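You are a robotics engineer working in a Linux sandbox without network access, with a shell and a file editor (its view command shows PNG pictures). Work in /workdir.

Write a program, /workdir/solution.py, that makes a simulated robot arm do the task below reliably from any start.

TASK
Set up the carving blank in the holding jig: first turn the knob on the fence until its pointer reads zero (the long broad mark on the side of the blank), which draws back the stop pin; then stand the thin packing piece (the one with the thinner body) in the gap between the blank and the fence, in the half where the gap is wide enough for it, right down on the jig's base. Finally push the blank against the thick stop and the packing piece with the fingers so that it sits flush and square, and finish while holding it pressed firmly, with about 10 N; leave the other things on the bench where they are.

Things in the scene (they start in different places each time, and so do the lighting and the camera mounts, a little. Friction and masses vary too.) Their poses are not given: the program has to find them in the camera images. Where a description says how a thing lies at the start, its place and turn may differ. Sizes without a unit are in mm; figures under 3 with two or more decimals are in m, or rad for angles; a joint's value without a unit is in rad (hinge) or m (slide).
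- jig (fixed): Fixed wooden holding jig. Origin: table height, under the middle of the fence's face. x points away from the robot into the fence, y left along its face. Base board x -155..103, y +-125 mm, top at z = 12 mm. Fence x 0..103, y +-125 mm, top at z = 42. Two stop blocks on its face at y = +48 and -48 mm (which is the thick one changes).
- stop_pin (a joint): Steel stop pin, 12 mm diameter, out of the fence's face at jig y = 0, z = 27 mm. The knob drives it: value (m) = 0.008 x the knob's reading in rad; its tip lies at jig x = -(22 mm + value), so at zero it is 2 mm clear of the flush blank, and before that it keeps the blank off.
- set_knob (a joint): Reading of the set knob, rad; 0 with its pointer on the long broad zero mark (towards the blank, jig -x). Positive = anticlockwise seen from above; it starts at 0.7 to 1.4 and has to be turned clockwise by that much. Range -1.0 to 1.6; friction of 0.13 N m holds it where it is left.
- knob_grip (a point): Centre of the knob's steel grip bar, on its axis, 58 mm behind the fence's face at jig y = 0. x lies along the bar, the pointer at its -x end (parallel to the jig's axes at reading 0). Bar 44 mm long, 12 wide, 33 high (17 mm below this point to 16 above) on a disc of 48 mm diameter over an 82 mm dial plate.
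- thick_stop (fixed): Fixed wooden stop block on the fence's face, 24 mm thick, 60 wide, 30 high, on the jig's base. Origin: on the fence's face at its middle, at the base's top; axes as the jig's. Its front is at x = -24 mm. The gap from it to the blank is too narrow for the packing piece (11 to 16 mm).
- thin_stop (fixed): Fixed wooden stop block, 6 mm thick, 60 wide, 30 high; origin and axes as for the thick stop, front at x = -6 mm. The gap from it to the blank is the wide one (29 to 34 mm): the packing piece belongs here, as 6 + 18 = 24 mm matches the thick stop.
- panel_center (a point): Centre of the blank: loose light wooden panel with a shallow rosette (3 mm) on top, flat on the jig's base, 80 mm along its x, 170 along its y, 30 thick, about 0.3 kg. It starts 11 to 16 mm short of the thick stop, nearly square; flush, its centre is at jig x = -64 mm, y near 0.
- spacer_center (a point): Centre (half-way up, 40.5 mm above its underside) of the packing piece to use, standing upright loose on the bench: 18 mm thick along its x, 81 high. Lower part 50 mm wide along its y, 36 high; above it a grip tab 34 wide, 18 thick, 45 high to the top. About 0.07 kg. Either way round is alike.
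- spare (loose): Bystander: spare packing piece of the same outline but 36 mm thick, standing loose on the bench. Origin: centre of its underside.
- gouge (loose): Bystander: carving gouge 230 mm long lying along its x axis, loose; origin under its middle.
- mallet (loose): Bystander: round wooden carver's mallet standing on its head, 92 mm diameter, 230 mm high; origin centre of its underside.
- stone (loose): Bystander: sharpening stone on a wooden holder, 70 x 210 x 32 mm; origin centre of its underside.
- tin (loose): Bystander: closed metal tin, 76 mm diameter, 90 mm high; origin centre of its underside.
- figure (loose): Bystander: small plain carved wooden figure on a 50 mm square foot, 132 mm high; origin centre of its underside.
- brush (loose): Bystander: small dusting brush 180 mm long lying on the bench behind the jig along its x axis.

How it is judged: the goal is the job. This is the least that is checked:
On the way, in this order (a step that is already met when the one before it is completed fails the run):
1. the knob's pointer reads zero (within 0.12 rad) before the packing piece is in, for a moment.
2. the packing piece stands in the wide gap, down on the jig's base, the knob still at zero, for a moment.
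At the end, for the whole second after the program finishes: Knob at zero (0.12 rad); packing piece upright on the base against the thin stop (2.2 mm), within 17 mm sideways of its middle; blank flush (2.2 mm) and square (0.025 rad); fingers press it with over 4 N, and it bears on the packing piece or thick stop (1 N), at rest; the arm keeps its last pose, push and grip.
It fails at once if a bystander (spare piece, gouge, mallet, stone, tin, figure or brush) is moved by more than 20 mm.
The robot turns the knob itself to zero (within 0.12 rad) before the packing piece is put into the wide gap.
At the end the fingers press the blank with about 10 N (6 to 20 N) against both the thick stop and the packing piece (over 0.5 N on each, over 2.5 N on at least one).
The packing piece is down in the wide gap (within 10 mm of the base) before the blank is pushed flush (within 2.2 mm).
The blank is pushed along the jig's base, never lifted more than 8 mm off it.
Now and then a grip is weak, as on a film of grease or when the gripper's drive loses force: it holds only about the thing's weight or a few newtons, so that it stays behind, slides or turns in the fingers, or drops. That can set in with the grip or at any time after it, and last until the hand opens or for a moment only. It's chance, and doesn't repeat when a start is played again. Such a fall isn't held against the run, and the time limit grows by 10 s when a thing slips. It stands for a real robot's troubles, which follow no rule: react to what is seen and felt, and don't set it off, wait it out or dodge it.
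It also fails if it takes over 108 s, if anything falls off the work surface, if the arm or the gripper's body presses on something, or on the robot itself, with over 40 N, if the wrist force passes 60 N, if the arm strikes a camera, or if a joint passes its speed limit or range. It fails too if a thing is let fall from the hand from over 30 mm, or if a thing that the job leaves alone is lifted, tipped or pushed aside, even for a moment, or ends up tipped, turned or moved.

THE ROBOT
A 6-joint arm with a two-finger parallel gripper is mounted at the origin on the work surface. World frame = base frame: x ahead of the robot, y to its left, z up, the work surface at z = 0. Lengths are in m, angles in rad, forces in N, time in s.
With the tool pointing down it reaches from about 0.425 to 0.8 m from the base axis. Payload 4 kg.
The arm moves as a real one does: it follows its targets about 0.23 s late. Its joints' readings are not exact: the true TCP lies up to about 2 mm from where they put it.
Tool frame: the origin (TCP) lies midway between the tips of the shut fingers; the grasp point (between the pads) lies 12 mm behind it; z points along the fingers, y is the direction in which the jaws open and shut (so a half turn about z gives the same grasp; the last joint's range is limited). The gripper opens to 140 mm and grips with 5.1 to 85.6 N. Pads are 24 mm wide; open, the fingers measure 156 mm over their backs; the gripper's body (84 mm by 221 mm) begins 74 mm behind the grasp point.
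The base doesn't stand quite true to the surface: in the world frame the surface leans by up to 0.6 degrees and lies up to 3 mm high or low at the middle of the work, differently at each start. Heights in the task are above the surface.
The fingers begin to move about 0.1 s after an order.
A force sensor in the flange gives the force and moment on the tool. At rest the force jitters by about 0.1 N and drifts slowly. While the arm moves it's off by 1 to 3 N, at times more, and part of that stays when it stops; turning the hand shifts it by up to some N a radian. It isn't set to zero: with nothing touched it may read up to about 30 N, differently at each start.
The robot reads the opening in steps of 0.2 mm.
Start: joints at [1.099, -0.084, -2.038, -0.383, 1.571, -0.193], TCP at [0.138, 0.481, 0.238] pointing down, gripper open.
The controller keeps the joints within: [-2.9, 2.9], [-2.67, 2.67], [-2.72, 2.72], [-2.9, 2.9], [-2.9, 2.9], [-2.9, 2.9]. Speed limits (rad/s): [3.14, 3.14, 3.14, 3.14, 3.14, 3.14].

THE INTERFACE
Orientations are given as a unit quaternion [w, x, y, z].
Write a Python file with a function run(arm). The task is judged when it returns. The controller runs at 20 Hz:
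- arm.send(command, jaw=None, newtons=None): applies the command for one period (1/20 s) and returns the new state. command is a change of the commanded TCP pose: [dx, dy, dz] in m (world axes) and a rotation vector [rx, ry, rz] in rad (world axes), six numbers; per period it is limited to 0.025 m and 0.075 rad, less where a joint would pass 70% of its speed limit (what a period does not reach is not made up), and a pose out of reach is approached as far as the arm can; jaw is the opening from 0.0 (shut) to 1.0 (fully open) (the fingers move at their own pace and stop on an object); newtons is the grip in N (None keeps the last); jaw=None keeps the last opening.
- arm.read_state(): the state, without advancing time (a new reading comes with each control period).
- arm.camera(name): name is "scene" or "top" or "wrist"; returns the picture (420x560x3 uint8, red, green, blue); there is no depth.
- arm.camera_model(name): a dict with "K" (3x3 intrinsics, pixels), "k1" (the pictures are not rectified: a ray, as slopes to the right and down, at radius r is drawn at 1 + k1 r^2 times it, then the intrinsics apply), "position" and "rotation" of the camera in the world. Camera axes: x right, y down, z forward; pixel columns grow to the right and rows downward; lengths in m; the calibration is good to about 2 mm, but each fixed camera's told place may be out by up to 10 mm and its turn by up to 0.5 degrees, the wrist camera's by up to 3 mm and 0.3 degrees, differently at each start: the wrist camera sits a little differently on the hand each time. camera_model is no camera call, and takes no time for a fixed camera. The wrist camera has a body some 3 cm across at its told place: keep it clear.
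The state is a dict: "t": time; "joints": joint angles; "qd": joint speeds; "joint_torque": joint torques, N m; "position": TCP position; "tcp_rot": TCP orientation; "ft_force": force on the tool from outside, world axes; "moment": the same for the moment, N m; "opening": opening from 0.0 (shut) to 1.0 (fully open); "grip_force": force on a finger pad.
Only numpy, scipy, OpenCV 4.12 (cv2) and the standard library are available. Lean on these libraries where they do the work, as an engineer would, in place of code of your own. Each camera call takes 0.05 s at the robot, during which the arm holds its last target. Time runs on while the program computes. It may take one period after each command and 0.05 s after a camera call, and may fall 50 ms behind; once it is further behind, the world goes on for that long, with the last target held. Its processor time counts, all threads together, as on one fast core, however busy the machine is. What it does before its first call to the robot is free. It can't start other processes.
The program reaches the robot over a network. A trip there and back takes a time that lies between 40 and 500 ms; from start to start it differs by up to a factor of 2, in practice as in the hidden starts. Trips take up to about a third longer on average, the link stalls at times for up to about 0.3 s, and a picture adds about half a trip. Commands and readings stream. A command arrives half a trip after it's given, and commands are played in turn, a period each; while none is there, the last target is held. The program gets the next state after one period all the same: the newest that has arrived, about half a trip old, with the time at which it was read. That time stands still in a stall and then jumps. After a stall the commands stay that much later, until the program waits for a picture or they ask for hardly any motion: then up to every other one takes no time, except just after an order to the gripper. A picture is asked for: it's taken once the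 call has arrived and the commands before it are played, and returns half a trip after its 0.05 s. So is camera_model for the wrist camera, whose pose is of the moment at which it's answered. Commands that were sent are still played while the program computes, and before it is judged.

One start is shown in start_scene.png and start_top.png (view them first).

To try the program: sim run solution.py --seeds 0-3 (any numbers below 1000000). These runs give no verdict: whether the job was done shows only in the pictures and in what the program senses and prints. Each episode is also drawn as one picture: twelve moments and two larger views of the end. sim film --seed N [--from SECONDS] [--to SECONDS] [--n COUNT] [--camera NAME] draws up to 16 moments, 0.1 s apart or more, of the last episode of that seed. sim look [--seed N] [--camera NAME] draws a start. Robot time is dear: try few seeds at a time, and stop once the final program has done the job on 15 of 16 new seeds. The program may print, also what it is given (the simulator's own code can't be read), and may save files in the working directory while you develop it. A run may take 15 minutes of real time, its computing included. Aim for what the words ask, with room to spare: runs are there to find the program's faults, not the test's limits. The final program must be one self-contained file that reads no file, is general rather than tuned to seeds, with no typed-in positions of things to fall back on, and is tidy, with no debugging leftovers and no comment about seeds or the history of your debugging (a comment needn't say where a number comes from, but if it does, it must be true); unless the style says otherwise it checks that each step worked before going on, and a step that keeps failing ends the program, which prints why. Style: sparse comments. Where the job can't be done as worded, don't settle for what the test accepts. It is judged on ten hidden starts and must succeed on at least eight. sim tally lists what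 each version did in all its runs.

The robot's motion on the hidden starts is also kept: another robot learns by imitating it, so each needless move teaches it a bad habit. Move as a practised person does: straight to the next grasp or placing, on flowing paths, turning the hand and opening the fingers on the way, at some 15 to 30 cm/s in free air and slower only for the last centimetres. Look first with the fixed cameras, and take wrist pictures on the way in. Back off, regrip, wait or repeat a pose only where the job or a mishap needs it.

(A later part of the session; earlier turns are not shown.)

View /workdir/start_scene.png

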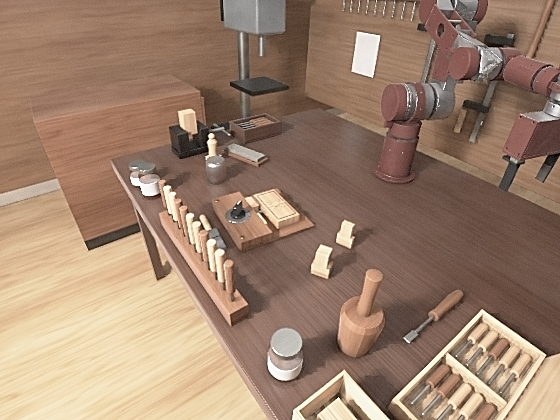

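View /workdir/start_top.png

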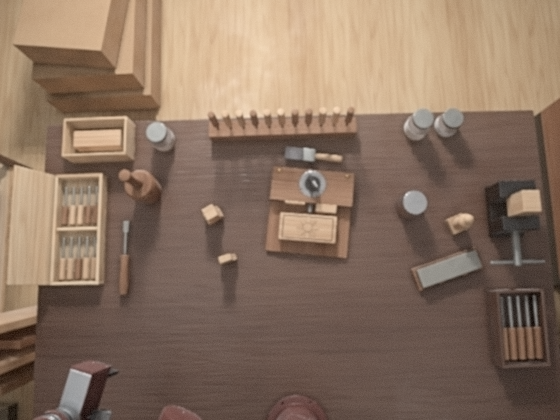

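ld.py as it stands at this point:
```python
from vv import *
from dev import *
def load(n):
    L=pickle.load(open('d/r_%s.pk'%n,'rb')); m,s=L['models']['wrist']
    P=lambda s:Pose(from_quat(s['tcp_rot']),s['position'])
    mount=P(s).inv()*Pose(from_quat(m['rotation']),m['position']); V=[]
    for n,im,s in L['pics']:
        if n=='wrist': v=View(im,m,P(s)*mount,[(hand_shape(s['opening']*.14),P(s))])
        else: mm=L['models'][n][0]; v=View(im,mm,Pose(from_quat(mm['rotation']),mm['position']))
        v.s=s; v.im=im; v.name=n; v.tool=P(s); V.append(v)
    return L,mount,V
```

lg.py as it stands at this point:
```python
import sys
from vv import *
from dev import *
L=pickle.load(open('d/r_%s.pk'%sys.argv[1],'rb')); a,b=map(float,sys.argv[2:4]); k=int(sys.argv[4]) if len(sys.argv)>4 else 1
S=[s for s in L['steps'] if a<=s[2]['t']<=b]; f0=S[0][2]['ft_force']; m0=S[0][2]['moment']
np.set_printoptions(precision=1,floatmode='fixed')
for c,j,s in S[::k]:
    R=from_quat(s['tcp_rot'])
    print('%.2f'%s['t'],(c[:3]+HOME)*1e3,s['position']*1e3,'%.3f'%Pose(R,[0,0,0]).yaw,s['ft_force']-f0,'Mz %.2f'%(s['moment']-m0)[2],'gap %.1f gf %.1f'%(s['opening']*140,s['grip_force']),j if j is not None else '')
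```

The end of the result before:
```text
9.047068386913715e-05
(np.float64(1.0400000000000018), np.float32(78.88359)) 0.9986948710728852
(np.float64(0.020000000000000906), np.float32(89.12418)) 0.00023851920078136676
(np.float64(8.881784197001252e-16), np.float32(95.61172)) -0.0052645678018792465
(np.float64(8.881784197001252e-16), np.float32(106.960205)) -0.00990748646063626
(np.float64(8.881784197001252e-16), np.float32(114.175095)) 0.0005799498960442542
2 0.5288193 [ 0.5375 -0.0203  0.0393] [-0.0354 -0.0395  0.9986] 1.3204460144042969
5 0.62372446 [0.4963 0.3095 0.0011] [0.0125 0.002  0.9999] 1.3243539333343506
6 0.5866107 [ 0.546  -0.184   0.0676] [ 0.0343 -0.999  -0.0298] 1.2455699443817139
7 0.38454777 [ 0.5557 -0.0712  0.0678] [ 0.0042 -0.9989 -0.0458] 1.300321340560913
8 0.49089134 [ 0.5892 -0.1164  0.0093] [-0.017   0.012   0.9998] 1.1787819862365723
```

```bash
cd /workdir; sim run devsol.py --seeds 2,30,4,6
```

```text
seed 2: ran (6.92 s, 0.27 s of it while the program computed)
  peaks (forces smoothed over 0.04 s; joint_speed as a share of its limit): {'wrist_N': 1.49, 'joint_speed': 0.26}
  printed:
    0.66 mount [ 0.0009 -0.0231] 0.8333
    1.33 top [ 0.6073 -0.1332  0.014 ] -1 1.18 [ 0.6045  0.3098 -0.    ] [0.6729 0.2559 0.    ] [0.718  0.3767 0.    ] 0.2976
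    5.48 jig [ 0.6612 -0.1498  0.0545] -0.1576 [-0.078   0.0011  0.    ] -0.0032 0.6783
    5.48 jig [ 0.6612 -0.1498  0.0545] -0.1576 [-0.078   0.0011  0.    ] -0.0032 0.6783
    Stopped: the wrist camera does not find the jig
    log d/r_4ed2.pk
seed 30: ran (29.22 s, 0.52 s of it while the program computed)
  peaks (forces smoothed over 0.04 s; joint_speed as a share of its limit): {'wrist_N': 18.77, 'joint_speed': 0.28}
  printed:
    0.57 mount [ 0.0009 -0.0111] 0.9848
    1.12 top [ 0.5577 -0.0661  0.0003] 1 1.26 [0.4856 0.2572 0.    ] [0.66  0.244 0.   ] [0.6581 0.4009 0.    ] 0.2321
    4.90 jig [ 0.622  -0.0622  0.0397] 0.0473 [-0.0773  0.005   0.    ] -0.002 0.9959
    4.90 jig [ 0.6221 -0.0622  0.0398] 0.0473 [-0.0774  0.005   0.    ] -0.0024 0.9918
    4.90 reading 1.2252
    6.59 grip 0.012
    9.16 jig [ 0.6217 -0.0621  0.039 ] 0.0463 [-0.0774  0.005   0.    ] -0.0024 0.9394
    9.16 reading -0.0059
    11.72 piece [ 0.0015  0.0037 -0.0012 -0.0009  0.0008  0.0283] 0.9175 0.6786
    16.03 jig [ 0.6224 -0.0613  0.0394] 0.0472 [-0.0772  0.0049  0.    ] 0.0 1.0
    16.03 held [-0.0001 -0.0004  0.      0.0002 -0.0135 -0.0001] 0.7083 0.6035
    16.19 slid? [ 0.0001 -0.0003  0.0006  0.     -0.0108 -0.0001] 0.6031
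    19.05 down 0.0014
    19.80 seated [ 0.0012 -0.0007 -0.0017 -0.0019 -0.0008  0.0074] 0.8588
    24.11 contact [-0.1164 -0.0002  0.0247] [4.1105 0.0276 2.8741]
    25.00 push [6.9346 0.7256 3.528 ] 6.9884
    25.81 push [6.7961 0.5997 3.0872] 6.8406
    26.61 push [7.0134 0.3286 2.7196] 7.0421
    27.41 push [ 9.4255 -0.2782 -1.0287] 9.3936
    27.79 jig [ 0.622  -0.0598  0.0389] 0.0501 [-0.0645  0.0056  0.    ] -0.0062 0.9372
    Done: the blank is pressed home with 9.5 N.
    log d/r_96e8.pk
seed 4: ran (32.7 s, 0.47 s of it while the program computed)
  peaks (forces smoothed over 0.04 s; joint_speed as a share of its limit): {'wrist_N': 21.16, 'joint_speed': 0.27}
  printed:
    0.59 mount [0.0013 0.0339] 0.7121
    1.10 top [ 0.6221 -0.0816  0.0001] 1 0.98 [0.541  0.3649 0.    ] [0.668  0.2809 0.    ] [0.706  0.3957 0.    ] 0.2261
    5.03 jig [ 0.6867 -0.0964  0.0441] -0.1537 [-0.0779 -0.0006  0.    ] 0.0224 0.9957
    5.03 jig [ 0.6867 -0.0963  0.044 ] -0.1537 [-0.078  -0.0007  0.    ] 0.0224 1.0
    5.03 reading 0.9457
    6.78 grip 0.012
    9.03 jig [ 0.6844 -0.0962  0.0413] -0.1547 [-0.078  -0.0007  0.    ] 0.0224 0.8557
    9.03 reading 0.0262
    12.03 piece [-0.0057  0.001  -0.      0.0024  0.0005  0.0963] 0.8818 0.7065
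    16.75 jig [ 0.6866 -0.0958  0.0415] -0.1541 [-0.0837 -0.0011  0.    ] 0.0229 0.9575
    16.75 held [-0.0009  0.0006 -0.0044 -0.0011 -0.0133  0.0009] 0.96 0.6564
    16.90 slid? [-0.001   0.0007 -0.0046 -0.0009 -0.0139  0.001 ] 0.6576
    20.23 down -0.0036
    20.88 seated [ 0.0023 -0.0008  0.0004  0.0001 -0.0011  0.0019] 0.8523
    25.19 contact [-0.118  -0.0001  0.0229] [ 4.4359 -1.4899  2.6605]
    26.10 push [ 6.3421 -0.985   3.383 ] 6.4018
    26.88 push [ 6.2851 -0.8782  2.8615] 6.3316
    27.69 push [ 6.205  -1.109   2.5486] 6.2894
    28.49 push [ 6.2259 -1.0134  2.3818] 6.2961
    29.29 push [ 7.4102 -1.3616  0.6086] 7.5284
    30.09 push [ 7.5643 -1.2822  0.8036] 7.6675
    30.90 push [ 8.8914 -1.7403 -0.9781] 9.0578
    31.28 jig [ 0.6865 -0.0946  0.0407] -0.1555 [-0.0641 -0.001   0.    ] -0.0004 0.9101
    Done: the blank is pressed home with 9.0 N.
    log d/r_e76c.pk
seed 6: stopped at 28.72 s: the force at the wrist passed 60 N (28.72 s, 0.78 s of it while the program computed)
  peaks (forces smoothed over 0.04 s; joint_speed as a share of its limit): {'wrist_N': 60.12, 'joint_speed': 0.29}
  printed:
    0.72 mount [-0.0023 -0.0454] 0.5763
    1.49 top [ 0.5685 -0.1061  0.0121] -1 1.22 [0.3904 0.2749 0.    ] [0.688 0.199 0.   ] [0.6662 0.4098 0.    ] 0.2916
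    5.41 jig [ 0.6297 -0.1082  0.0459] -0.0379 [-0.0769 -0.0057  0.    ] 0.0145 0.996
    5.41 jig [ 0.6297 -0.1081  0.0458] -0.0378 [-0.0769 -0.0058  0.    ] 0.0149 0.996
    5.41 reading 1.2551
    7.30 grip 0.0124
    9.94 jig [ 0.6287 -0.1097  0.0454] -0.0385 [-0.0769 -0.0058  0.    ] 0.0149 0.8384
    9.94 reading 0.0126
    12.89 piece [-0.0019 -0.0006  0.0002  0.0012  0.0012 -0.0536] 0.9151 0.679
    17.98 jig [ 0.6279 -0.1091  0.0454] -0.0389 [-0.0755 -0.0057  0.    ] -0.0279 0.9377
    17.98 held [ 0.0003 -0.001   0.0004 -0.0012 -0.0144 -0.0001] 0.8958 0.6314
    21.23 down 0.0001
    22.10 seated [-0.0039 -0.0025 -0.0088 -0.051   0.0019  0.0236] 0.4943
    The packing piece is not where it should be: looking for it.
    23.84 jig [ 0.6274 -0.1082  0.0452] -0.0389 [-0.0768 -0.0062  0.    ] 0.0108 0.9448
    24.32 search 0.4834 (array([ 0.5471, -0.1797,  0.0221]), array([-0.989 ,  0.1217, -0.0839]))
    27.42 fallen [ 0.5536 -0.1851  0.0192] [-0.9949  0.0933 -0.0393] 0.5351
    log d/r_e047.pk
seed 2 drawn, picture: /workdir/pics/film_8_2.png
seed 4 drawn, picture: /workdir/pics/film_8_4.png
seed 6 drawn, picture: /workdir/pics/film_8_6.png
seed 30 drawn, picture: /workdir/pics/film_8_30.png
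4 run
```

```bash
cd /workdir; cat > a11.py <<'E'
from ld import *
o=[]
for n in ('4ed2','96e8','e76c','e047'):
    L,m,V=load(n); print(m.t,rotvec(m.R),V[0].K[0],V[0].K[1],V[0].k1,V[0].s['opening'])
    v=View(V[0].im,L['models']['wrist'][0],m); g=70
    backs = Shape([], [[(12, s * (g + 7.3), -3), (12, s * (g + 11.3), -68)] for s in (1, -1)], 2)
    o.append(draw(v,[(backs,flat(0,0))],S=1.5)[250:]);  o.append(cv2.resize(V[2].im[...,::-1],None,fx=1.5,fy=1.5)[150:530])
sheet(o,2)
L,m,V=load('e047'); sheet([v.im[...,::-1] for v in V[3:]],3,'m2.png')
E
python3 a11.py
```

View /workdir/m.png

View /workdir/m2.png

```text
[ 0.08   -0.0061 -0.18  ] [-0.2101 -0.2089  1.5597] [329.1422   0.     281.3622] [  0.     329.1422 212.4024] -0.06341236201284942 1.0001423892923254
[ 0.08   -0.0061 -0.18  ] [-0.2101 -0.2089  1.5597] [329.1422   0.     281.3622] [  0.     329.1422 212.4024] -0.06341236201284942 1.0001423892923254
[ 0.08   -0.0061 -0.18  ] [-0.2101 -0.2089  1.5597] [329.1422   0.     281.3622] [  0.     329.1422 212.4024] -0.06341236201284942 1.0001423892923254
[ 0.08   -0.0061 -0.18  ] [-0.2101 -0.2089  1.5597] [329.1422   0.     281.3622] [  0.     329.1422 212.4024] -0.06341236201284942 1.0001423892923254
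```

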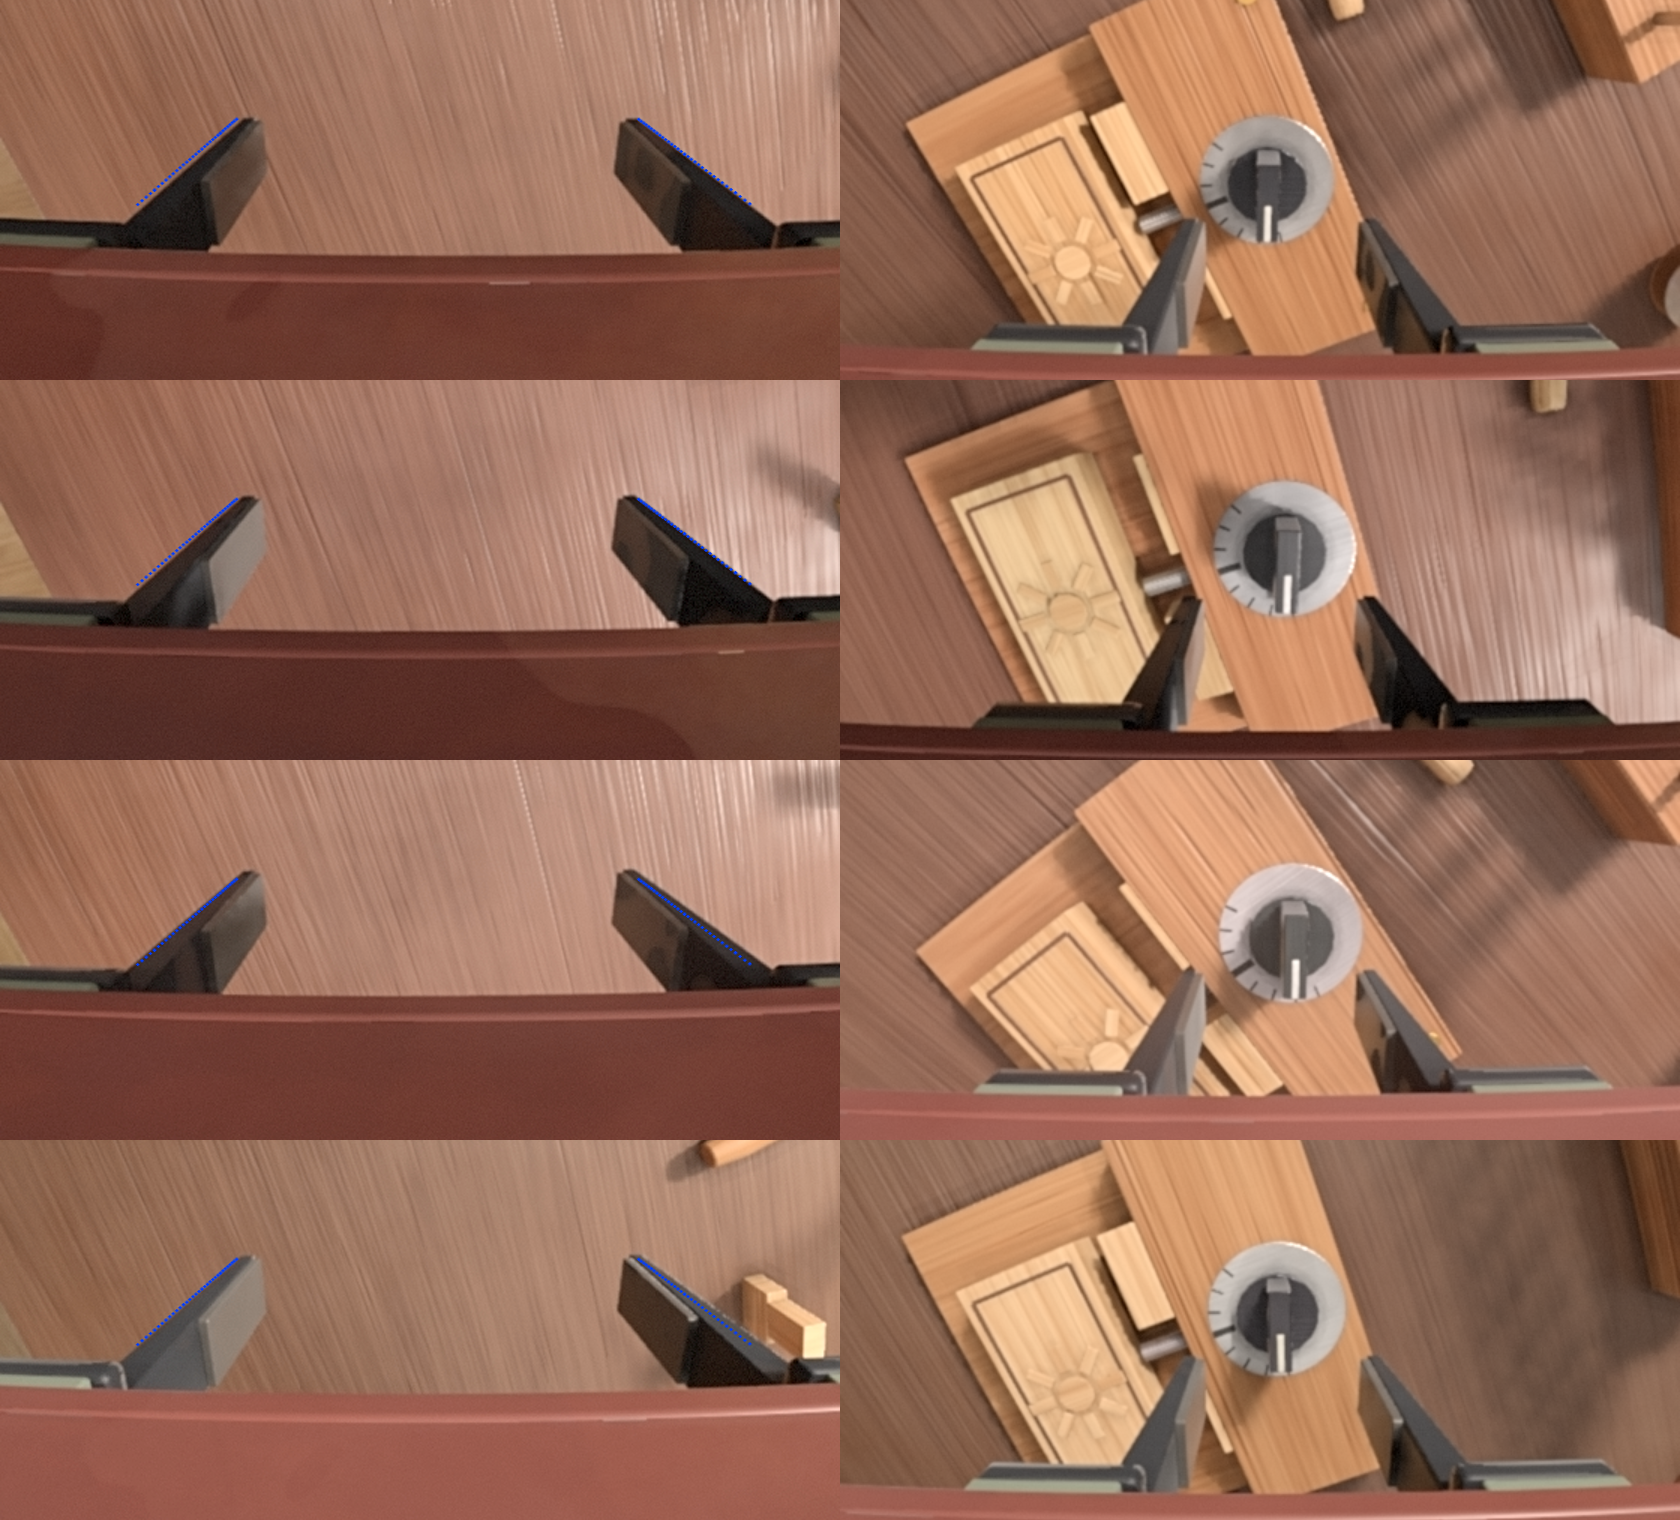

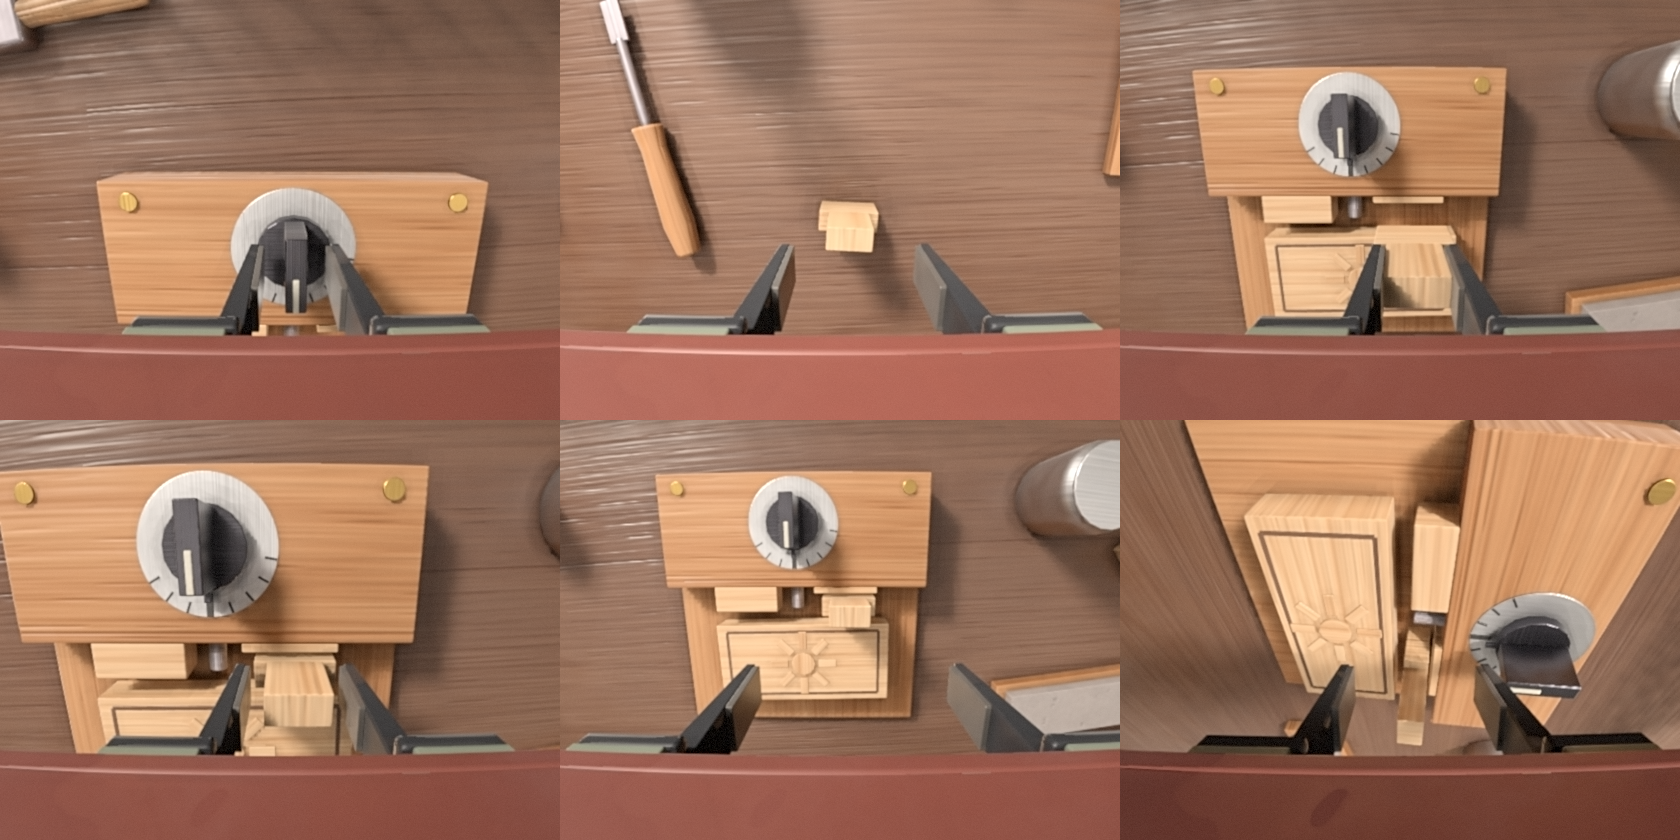

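```bash
cd /workdir; cat > a12.py <<'E'
from ld import *
L,m,V=load('9527'); v=V[8]
jig,bl,sh=fit_jig(v,-1,flat(.595,-.067,.19),flat(-.064,0)); jig,bl,sh=fit_jig(v,-1,jig,bl)
X,Y=np.mgrid[50:-50:-.125,95:-95:-.125]
a=v.sample(v.im,v.project((jig*bl)(np.dstack([X,Y,X*0+42.5])*MM)))[...,::-1].copy()
for x in range(-50,51,10): a[min(799,(50-x)*8)][::4]=(255,0,0)
for y in range(-90,91,10): a[:,(95-y)*8][::4]=(255,0,0)
cv2.imwrite('m.png',a)
o=[]
for n in ('9527','4ed2','96e8','e76c','e047'):
    L,m,V=load(n); v=View(V[0].im,L['models']['wrist'][0],m); g=70
    lines=[[(12,s*(g+11.3),-68),(12,s*(g+7.2),-1),(12,s*(g+3),-1)] for s in (1,-1)]+[[(11,s*g,-2),(-11,s*g,-2),(-11,s*g,-52)] for s in (1,-1)]
    F=Shape([],lines,2)
    sft,sc=slide(v,[(F,flat(0,0))],.005)
    pl=lambda d:[(F,flat(sft[0]+d[0],sft[1]+d[1],d[3],d[2]))]
    d,sh=fit(v,pl,[.002,.002,.002,.004],reaches=(2.5,2,1.5)); print(n,sft,pl(d)[0][1].t,d[3],sh)
    im=draw(v,pl(d),S=3)[700:1030]; o.append(np.hstack([im[:,200:600],im[:,1180:1580]]))
sheet(o,2,'m2.png')
E
python3 a12.py
```

View /workdir/m.png

View /workdir/m2.png

```text
9527 [ 0.     -0.0007  0.    ] [-0.0002 -0.001   0.0008] -0.0006996127520779431 0.9513888888888888
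4ed2 [-0.0014  0.0014  0.    ] [-0.0012  0.0014  0.0012] 0.003220846129956655 0.9861111111111112
96e8 [-0.0007  0.0007  0.    ] [-0.0007  0.001   0.0026] 0.00015527474140517153 0.9722222222222222
e76c [0.0014 0.0014 0.    ] [0.0015 0.001  0.0033] -0.0017744361626452706 0.9791666666666666
e047 [0.0007 0.0021 0.    ] [ 0.0008  0.0019 -0.0007] 0.0011070482549051365 1.0
```

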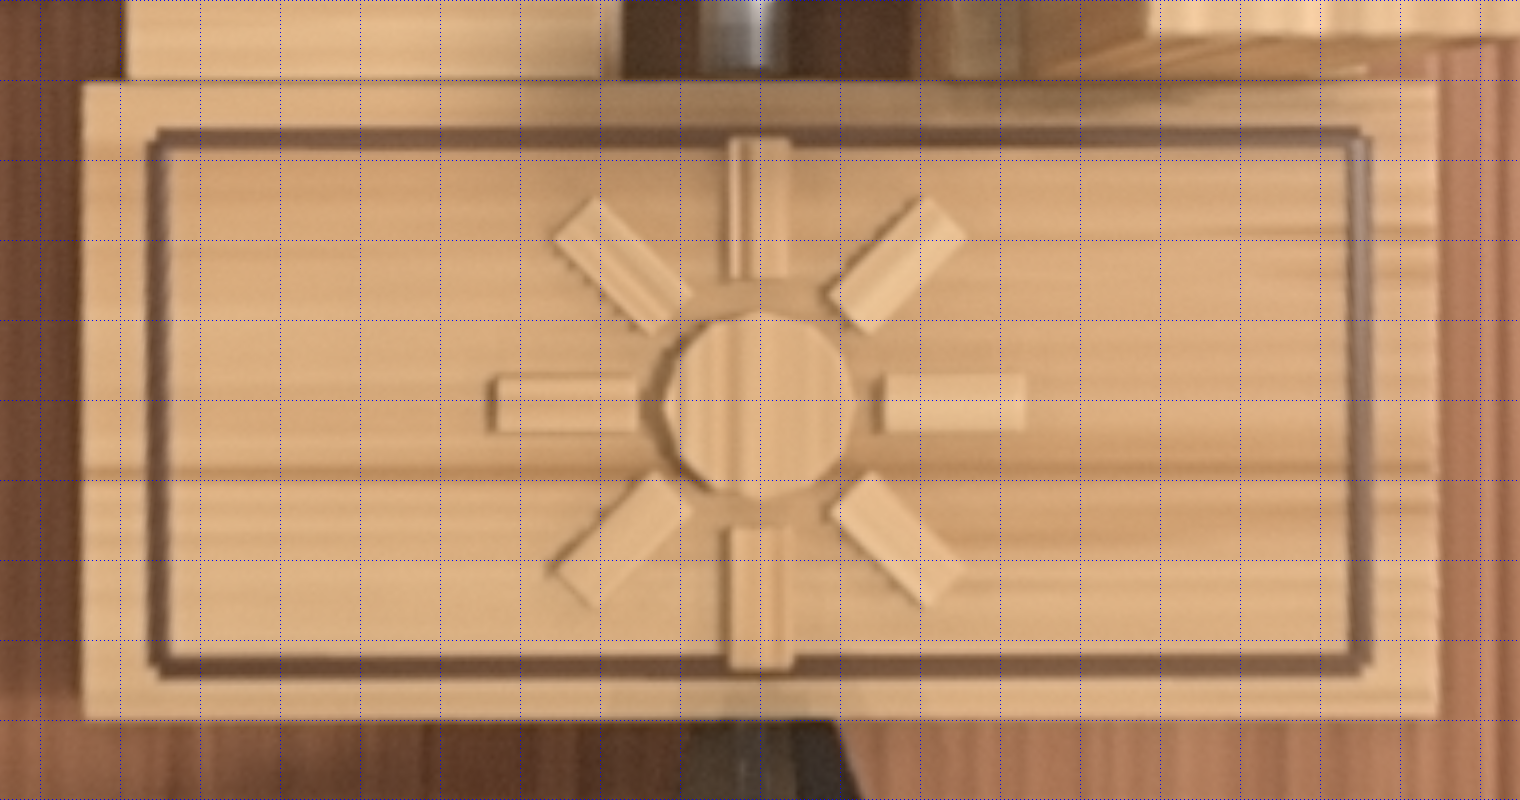

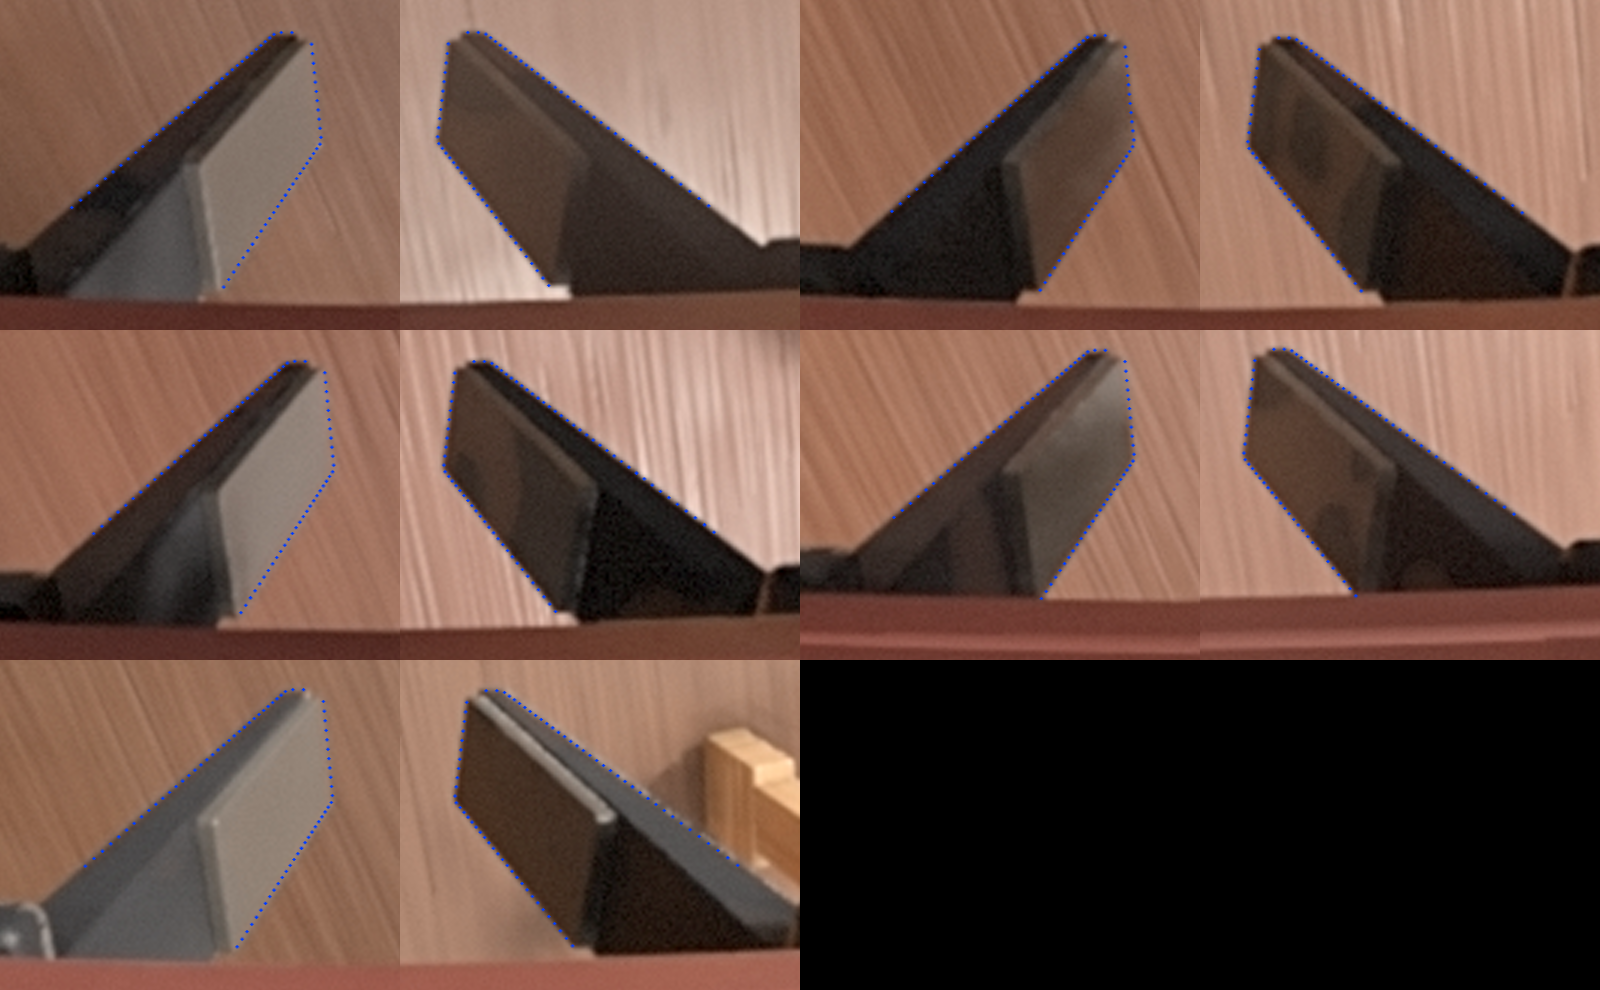

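```bash
cd /workdir; python3 lg.py e76c 23.2 31.2 4; python3 lg.py 96e8 22.2 27.6 4;  python3 lg.py e76c 17.9 20.5 3
```

```text
23.24 [487.1 -64.9  21.5] [487.7 -65.5  22.5] -0.154 [0.0 0.0 0.0] Mz 0.00 gap 0.5 gf 0.0 
23.43 [488.6 -65.1  21.5] [487.6 -65.4  22.3] -0.154 [-0.1  0.0 -0.1] Mz -0.00 gap 0.5 gf 0.0 
23.63 [495.3 -66.1  21.4] [487.3 -65.3  22.1] -0.154 [ 0.1  0.1 -0.6] Mz 0.00 gap 0.5 gf 0.0 
23.84 [500.9 -67.0  21.4] [488.0 -65.5  21.8] -0.154 [-0.4  0.5 -0.4] Mz 0.01 gap 0.5 gf 0.0 
24.02 [506.6 -67.9  21.4] [492.8 -66.6  21.9] -0.155 [-0.2  0.5 -0.6] Mz -0.01 gap 0.5 gf 0.0 
24.24 [512.1 -68.8  21.6] [499.1 -67.3  21.8] -0.154 [-2.4  1.2  0.8] Mz 0.01 gap 0.5 gf 1.4 
24.44 [512.4 -68.8  22.7] [504.7 -68.0  21.8] -0.154 [-1.5  0.5 -0.1] Mz 0.00 gap 0.5 gf 0.5 
24.64 [513.4 -69.0  23.6] [509.8 -68.8  21.8] -0.154 [-1.1  0.6 -1.2] Mz 0.01 gap 0.5 gf 0.4 
24.84 [514.3 -69.1  24.5] [511.6 -69.0  22.2] -0.154 [-1.6  0.8 -1.0] Mz 0.01 gap 0.5 gf 0.7 
25.04 [515.2 -69.2  25.4] [512.5 -68.9  22.9] -0.154 [-1.6  1.0 -2.2] Mz -0.02 gap 0.5 gf 0.6 
25.22 [515.0 -69.1  25.2] [512.5 -69.0  23.3] -0.154 [-5.4  1.7 -2.7] Mz -0.04 gap 0.5 gf 2.5 
25.43 [513.1 -68.5  23.5] [512.5 -68.9  23.5] -0.154 [-8.6  1.9 -3.0] Mz -0.06 gap 0.5 gf 4.1 
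25.65 [513.4 -68.6  23.8] [512.5 -68.9  23.6] -0.155 [-8.8  1.5 -3.5] Mz -0.05 gap 0.5 gf 4.4 
25.84 [513.4 -68.6  23.8] [512.5 -68.9  23.7] -0.155 [-6.4  1.0 -3.6] Mz -0.02 gap 0.5 gf 3.0 
26.02 [513.4 -68.6  23.8] [512.5 -68.9  23.7] -0.155 [-6.2  1.0 -3.4] Mz -0.02 gap 0.5 gf 3.0 
26.23 [513.4 -68.6  23.3] [512.5 -68.9  23.7] -0.155 [-6.0  1.6 -3.2] Mz -0.03 gap 0.5 gf 3.0 
26.44 [513.4 -68.6  23.4] [512.5 -68.9  23.7] -0.155 [-6.1  0.9 -3.6] Mz -0.03 gap 0.5 gf 3.1 
26.65 [513.4 -68.6  23.4] [512.5 -68.9  23.5] -0.155 [-6.0  1.1 -3.0] Mz -0.04 gap 0.5 gf 3.0 
26.84 [513.4 -68.6  23.4] [512.5 -69.0  23.4] -0.155 [-6.4  1.1 -3.0] Mz -0.05 gap 0.5 gf 3.0 
27.05 [513.4 -68.6  23.1] [512.5 -68.9  23.4] -0.155 [-6.4  1.1 -3.0] Mz -0.05 gap 0.5 gf 3.0 
27.23 [513.4 -68.6  23.2] [512.5 -69.0  23.4] -0.155 [-6.2  1.3 -3.1] Mz -0.04 gap 0.5 gf 3.0 
27.43 [513.4 -68.6  23.2] [512.5 -69.0  23.2] -0.155 [-5.7  1.4 -3.0] Mz -0.04 gap 0.5 gf 3.0 
27.65 [513.4 -68.6  23.2] [512.6 -69.0  23.2] -0.155 [-6.2  1.3 -2.7] Mz -0.04 gap 0.5 gf 3.0 
27.84 [513.5 -68.6  22.9] [512.6 -69.0  23.2] -0.155 [-6.5  1.2 -2.3] Mz -0.04 gap 0.5 gf 3.0 
28.04 [513.5 -68.6  23.0] [512.5 -69.0  23.2] -0.155 [-6.5  1.3 -2.6] Mz -0.04 gap 0.5 gf 3.0 
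28.24 [513.5 -68.6  23.0] [512.6 -69.0  23.1] -0.155 [-6.2  1.1 -2.5] Mz -0.05 gap 0.5 gf 3.0 
28.44 [513.5 -68.6  23.0] [512.6 -69.0  23.0] -0.155 [-6.2  1.2 -2.8] Mz -0.03 gap 0.5 gf 3.0 
28.65 [513.6 -68.6  22.8] [512.6 -69.0  23.1] -0.155 [-6.1  1.1 -2.5] Mz -0.05 gap 0.5 gf 3.0 
28.85 [513.5 -68.6  22.8] [512.6 -69.0  23.1] -0.155 [-6.2  0.8 -2.7] Mz -0.06 gap 0.5 gf 3.1 
29.03 [513.5 -68.6  22.8] [512.6 -69.0  23.0] -0.155 [-7.1  1.6 -0.7] Mz -0.04 gap 0.5 gf 3.6 
29.24 [513.5 -68.6  22.8] [512.6 -69.0  23.0] -0.155 [-7.3  1.4 -0.6] Mz -0.04 gap 0.5 gf 3.7 
29.44 [513.8 -68.6  22.9] [512.6 -69.0  23.0] -0.155 [-7.1  1.8 -0.6] Mz -0.04 gap 0.5 gf 3.7 
29.64 [513.7 -68.6  22.9] [512.6 -69.0  23.0] -0.155 [-7.5  1.3 -0.9] Mz -0.05 gap 0.5 gf 3.7 
29.84 [513.7 -68.6  22.9] [512.6 -69.0  23.0] -0.155 [-7.6  1.3 -0.6] Mz -0.06 gap 0.5 gf 3.7 
30.05 [513.7 -68.6  22.9] [512.6 -69.0  23.0] -0.155 [-7.5  1.5 -0.9] Mz -0.04 gap 0.5 gf 3.7 
30.23 [513.9 -68.6  22.9] [512.6 -69.0  23.0] -0.155 [-7.4  1.6 -0.7] Mz -0.05 gap 0.5 gf 3.7 
30.43 [513.8 -68.6  22.9] [512.6 -69.0  23.0] -0.155 [-7.3  1.4 -0.8] Mz -0.06 gap 0.5 gf 3.7 
30.64 [513.8 -68.6  22.9] [512.6 -69.0  22.9] -0.155 [-8.9  2.1  0.6] Mz -0.05 gap 0.5 gf 4.4 
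30.84 [513.8 -68.6  22.9] [512.6 -69.0  23.0] -0.155 [-8.9  1.8  1.1] Mz -0.05 gap 0.5 gf 4.4 
22.21 [427.5 -70.5  16.9] [428.0 -71.2  17.7] 0.047 [0.0 0.0 0.0] Mz 0.00 gap 0.5 gf 0.0 
22.41 [432.9 -70.3  16.9] [427.9 -71.1  17.5] 0.047 [-0.1 -0.2  0.0] Mz 0.00 gap 0.5 gf 0.0 
22.61 [439.1 -70.0  16.9] [427.8 -71.0  17.4] 0.047 [-0.0 -0.5  0.1] Mz 0.02 gap 0.5 gf 0.0 
22.81 [445.0 -69.7  17.0] [431.3 -70.7  17.3] 0.047 [-0.6 -0.3 -0.4] Mz 0.02 gap 0.5 gf 0.0 
23.00 [446.6 -69.6  18.1] [436.7 -70.6  17.3] 0.047 [-2.5 -0.2  1.6] Mz 0.03 gap 0.5 gf 0.9 
23.20 [447.2 -69.6  19.0] [442.6 -70.3  17.4] 0.047 [-2.1 -0.2  0.0] Mz 0.04 gap 0.5 gf 0.7 
23.41 [448.2 -69.6  19.9] [445.4 -69.9  17.6] 0.047 [-1.7 -0.6 -0.2] Mz 0.03 gap 0.5 gf 0.7 
23.61 [449.1 -69.5  20.8] [446.5 -69.9  18.6] 0.047 [-1.7 -0.3 -1.4] Mz 0.04 gap 0.5 gf 0.5 
23.81 [450.0 -69.5  21.6] [447.8 -69.9  19.9] 0.047 [-1.7 -0.5 -1.4] Mz 0.02 gap 0.5 gf 0.5 
24.01 [450.9 -69.4  22.5] [448.4 -69.7  20.6] 0.047 [-2.3 -0.0 -2.7] Mz 0.03 gap 0.5 gf 0.8 
24.21 [449.7 -69.3  21.5] [448.4 -69.7  20.8] 0.047 [-6.1  0.1 -3.0] Mz 0.04 gap 0.5 gf 2.7 
24.40 [449.3 -69.3  21.3] [448.3 -69.7  21.1] 0.047 [-8.8 -0.3 -3.6] Mz 0.02 gap 0.5 gf 4.0 
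24.61 [449.3 -69.3  21.3] [448.3 -69.7  21.2] 0.047 [-8.5 -0.2 -3.4] Mz 0.00 gap 0.5 gf 4.0 
24.81 [449.3 -69.3  21.3] [448.3 -69.7  21.2] 0.047 [-6.9 -0.8 -3.6] Mz 0.02 gap 0.5 gf 3.3 
25.00 [449.3 -69.3  21.3] [448.3 -69.7  21.2] 0.047 [-7.1 -0.6 -3.6] Mz 0.02 gap 0.5 gf 3.3 
25.18 [449.2 -69.2  20.8] [448.3 -69.7  21.2] 0.047 [-7.1 -0.7 -3.7] Mz 0.01 gap 0.5 gf 3.3 
25.41 [449.2 -69.2  20.8] [448.3 -69.7  21.2] 0.047 [-6.9 -0.9 -3.1] Mz -0.01 gap 0.5 gf 3.3 
25.61 [449.2 -69.2  20.8] [448.4 -69.7  20.9] 0.047 [-6.9 -0.6 -3.3] Mz 0.01 gap 0.5 gf 3.2 
25.81 [449.2 -69.2  20.8] [448.4 -69.7  20.9] 0.047 [-7.0 -0.6 -3.3] Mz -0.00 gap 0.5 gf 3.2 
26.01 [449.1 -69.2  20.5] [448.4 -69.7  20.9] 0.047 [-6.7 -0.6 -3.0] Mz 0.00 gap 0.5 gf 3.2 
26.21 [449.1 -69.2  20.5] [448.4 -69.7  20.9] 0.047 [-6.8 -0.3 -3.1] Mz -0.00 gap 0.5 gf 3.3 
26.41 [449.1 -69.2  20.5] [448.4 -69.7  20.7] 0.047 [-6.8 -0.6 -2.5] Mz 0.01 gap 0.5 gf 3.3 
26.61 [449.1 -69.2  20.5] [448.4 -69.7  20.7] 0.047 [-6.9 -0.5 -2.9] Mz 0.02 gap 0.5 gf 3.3 
26.81 [449.1 -69.2  20.2] [448.4 -69.7  20.7] 0.047 [-6.9 -0.5 -2.6] Mz 0.01 gap 0.5 gf 3.4 
27.01 [449.1 -69.2  20.2] [448.4 -69.7  20.6] 0.047 [-7.2 -0.6 -2.5] Mz 0.01 gap 0.5 gf 3.5 
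27.20 [449.1 -69.2  20.2] [448.4 -69.7  20.6] 0.047 [-9.5  0.2  1.1] Mz 0.03 gap 0.5 gf 4.5 
27.41 [449.1 -69.2  20.2] [448.4 -69.7  20.6] 0.047 [-9.3  0.2  1.2] Mz 0.02 gap 0.5 gf 4.6 
17.94 [615.2 -36.4  67.1] [615.1 -37.3  84.2] -0.155 [0.0 0.0 0.0] Mz 0.00 gap 33.8 gf 18.0 
18.10 [615.2 -36.4  67.1] [614.7 -37.2  71.1] -0.156 [ 0.1 -0.7 -0.3] Mz -0.00 gap 33.8 gf 18.0 
18.26 [615.2 -36.4  66.6] [615.3 -37.1  67.9] -0.155 [ 0.2 -0.7 -0.0] Mz 0.01 gap 33.8 gf 18.0 
18.40 [615.2 -36.4  65.3] [615.6 -37.0  68.2] -0.155 [-0.1 -0.7  0.1] Mz 0.02 gap 33.8 gf 18.0 
18.56 [615.2 -36.4  64.2] [615.6 -36.9  68.0] -0.155 [-0.1 -0.7  0.2] Mz 0.02 gap 33.8 gf 18.0 
18.69 [615.2 -36.4  63.2] [615.5 -36.9  67.2] -0.155 [-0.3 -0.6  0.4] Mz -0.00 gap 33.8 gf 18.0 
18.85 [615.2 -36.4  62.2] [615.3 -36.9  65.9] -0.155 [-0.2 -0.4  0.2] Mz 0.00 gap 33.8 gf 18.0 
19.01 [615.2 -36.4  61.1] [615.3 -36.9  64.8] -0.155 [ 0.0 -0.4  0.3] Mz -0.00 gap 33.8 gf 18.0 
19.15 [615.2 -36.4  60.1] [615.3 -36.9  63.8] -0.155 [-0.0 -0.4  0.5] Mz -0.00 gap 33.8 gf 18.0 
19.31 [615.2 -36.4  59.1] [615.3 -36.9  62.7] -0.155 [-0.1 -0.4  0.0] Mz -0.01 gap 33.8 gf 18.0 
19.45 [615.2 -36.4  58.1] [615.3 -36.9  61.7] -0.155 [-0.5 -0.2  0.2] Mz 0.00 gap 33.8 gf 18.0 
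19.58 [615.2 -36.4  57.0] [615.3 -36.9  60.8] -0.155 [ 0.0 -0.4  0.2] Mz -0.01 gap 33.8 gf 18.0 
19.76 [615.2 -36.4  56.0] [615.3 -36.9  59.6] -0.155 [-0.0 -0.0 -0.1] Mz -0.01 gap 33.8 gf 18.0 
19.90 [615.2 -36.4  55.0] [615.3 -36.9  58.6] -0.155 [-0.2  0.1  0.6] Mz -0.00 gap 33.8 gf 18.0 
20.06 [615.2 -36.4  55.1] [615.3 -36.9  57.6] -0.155 [-0.1 -0.4  0.1] Mz 0.01 gap 33.8 gf 18.0 
20.21 [615.9 -37.1  58.4] [616.0 -37.0  57.4] -0.155 [-1.4  0.2  4.7] Mz -0.01 gap 33.8 gf 18.0 
20.32 [615.7 -36.9  57.5] [616.5 -37.1  57.4] -0.155 [-2.4  0.2  8.5] Mz -0.01 gap 33.8 gf 18.0
```

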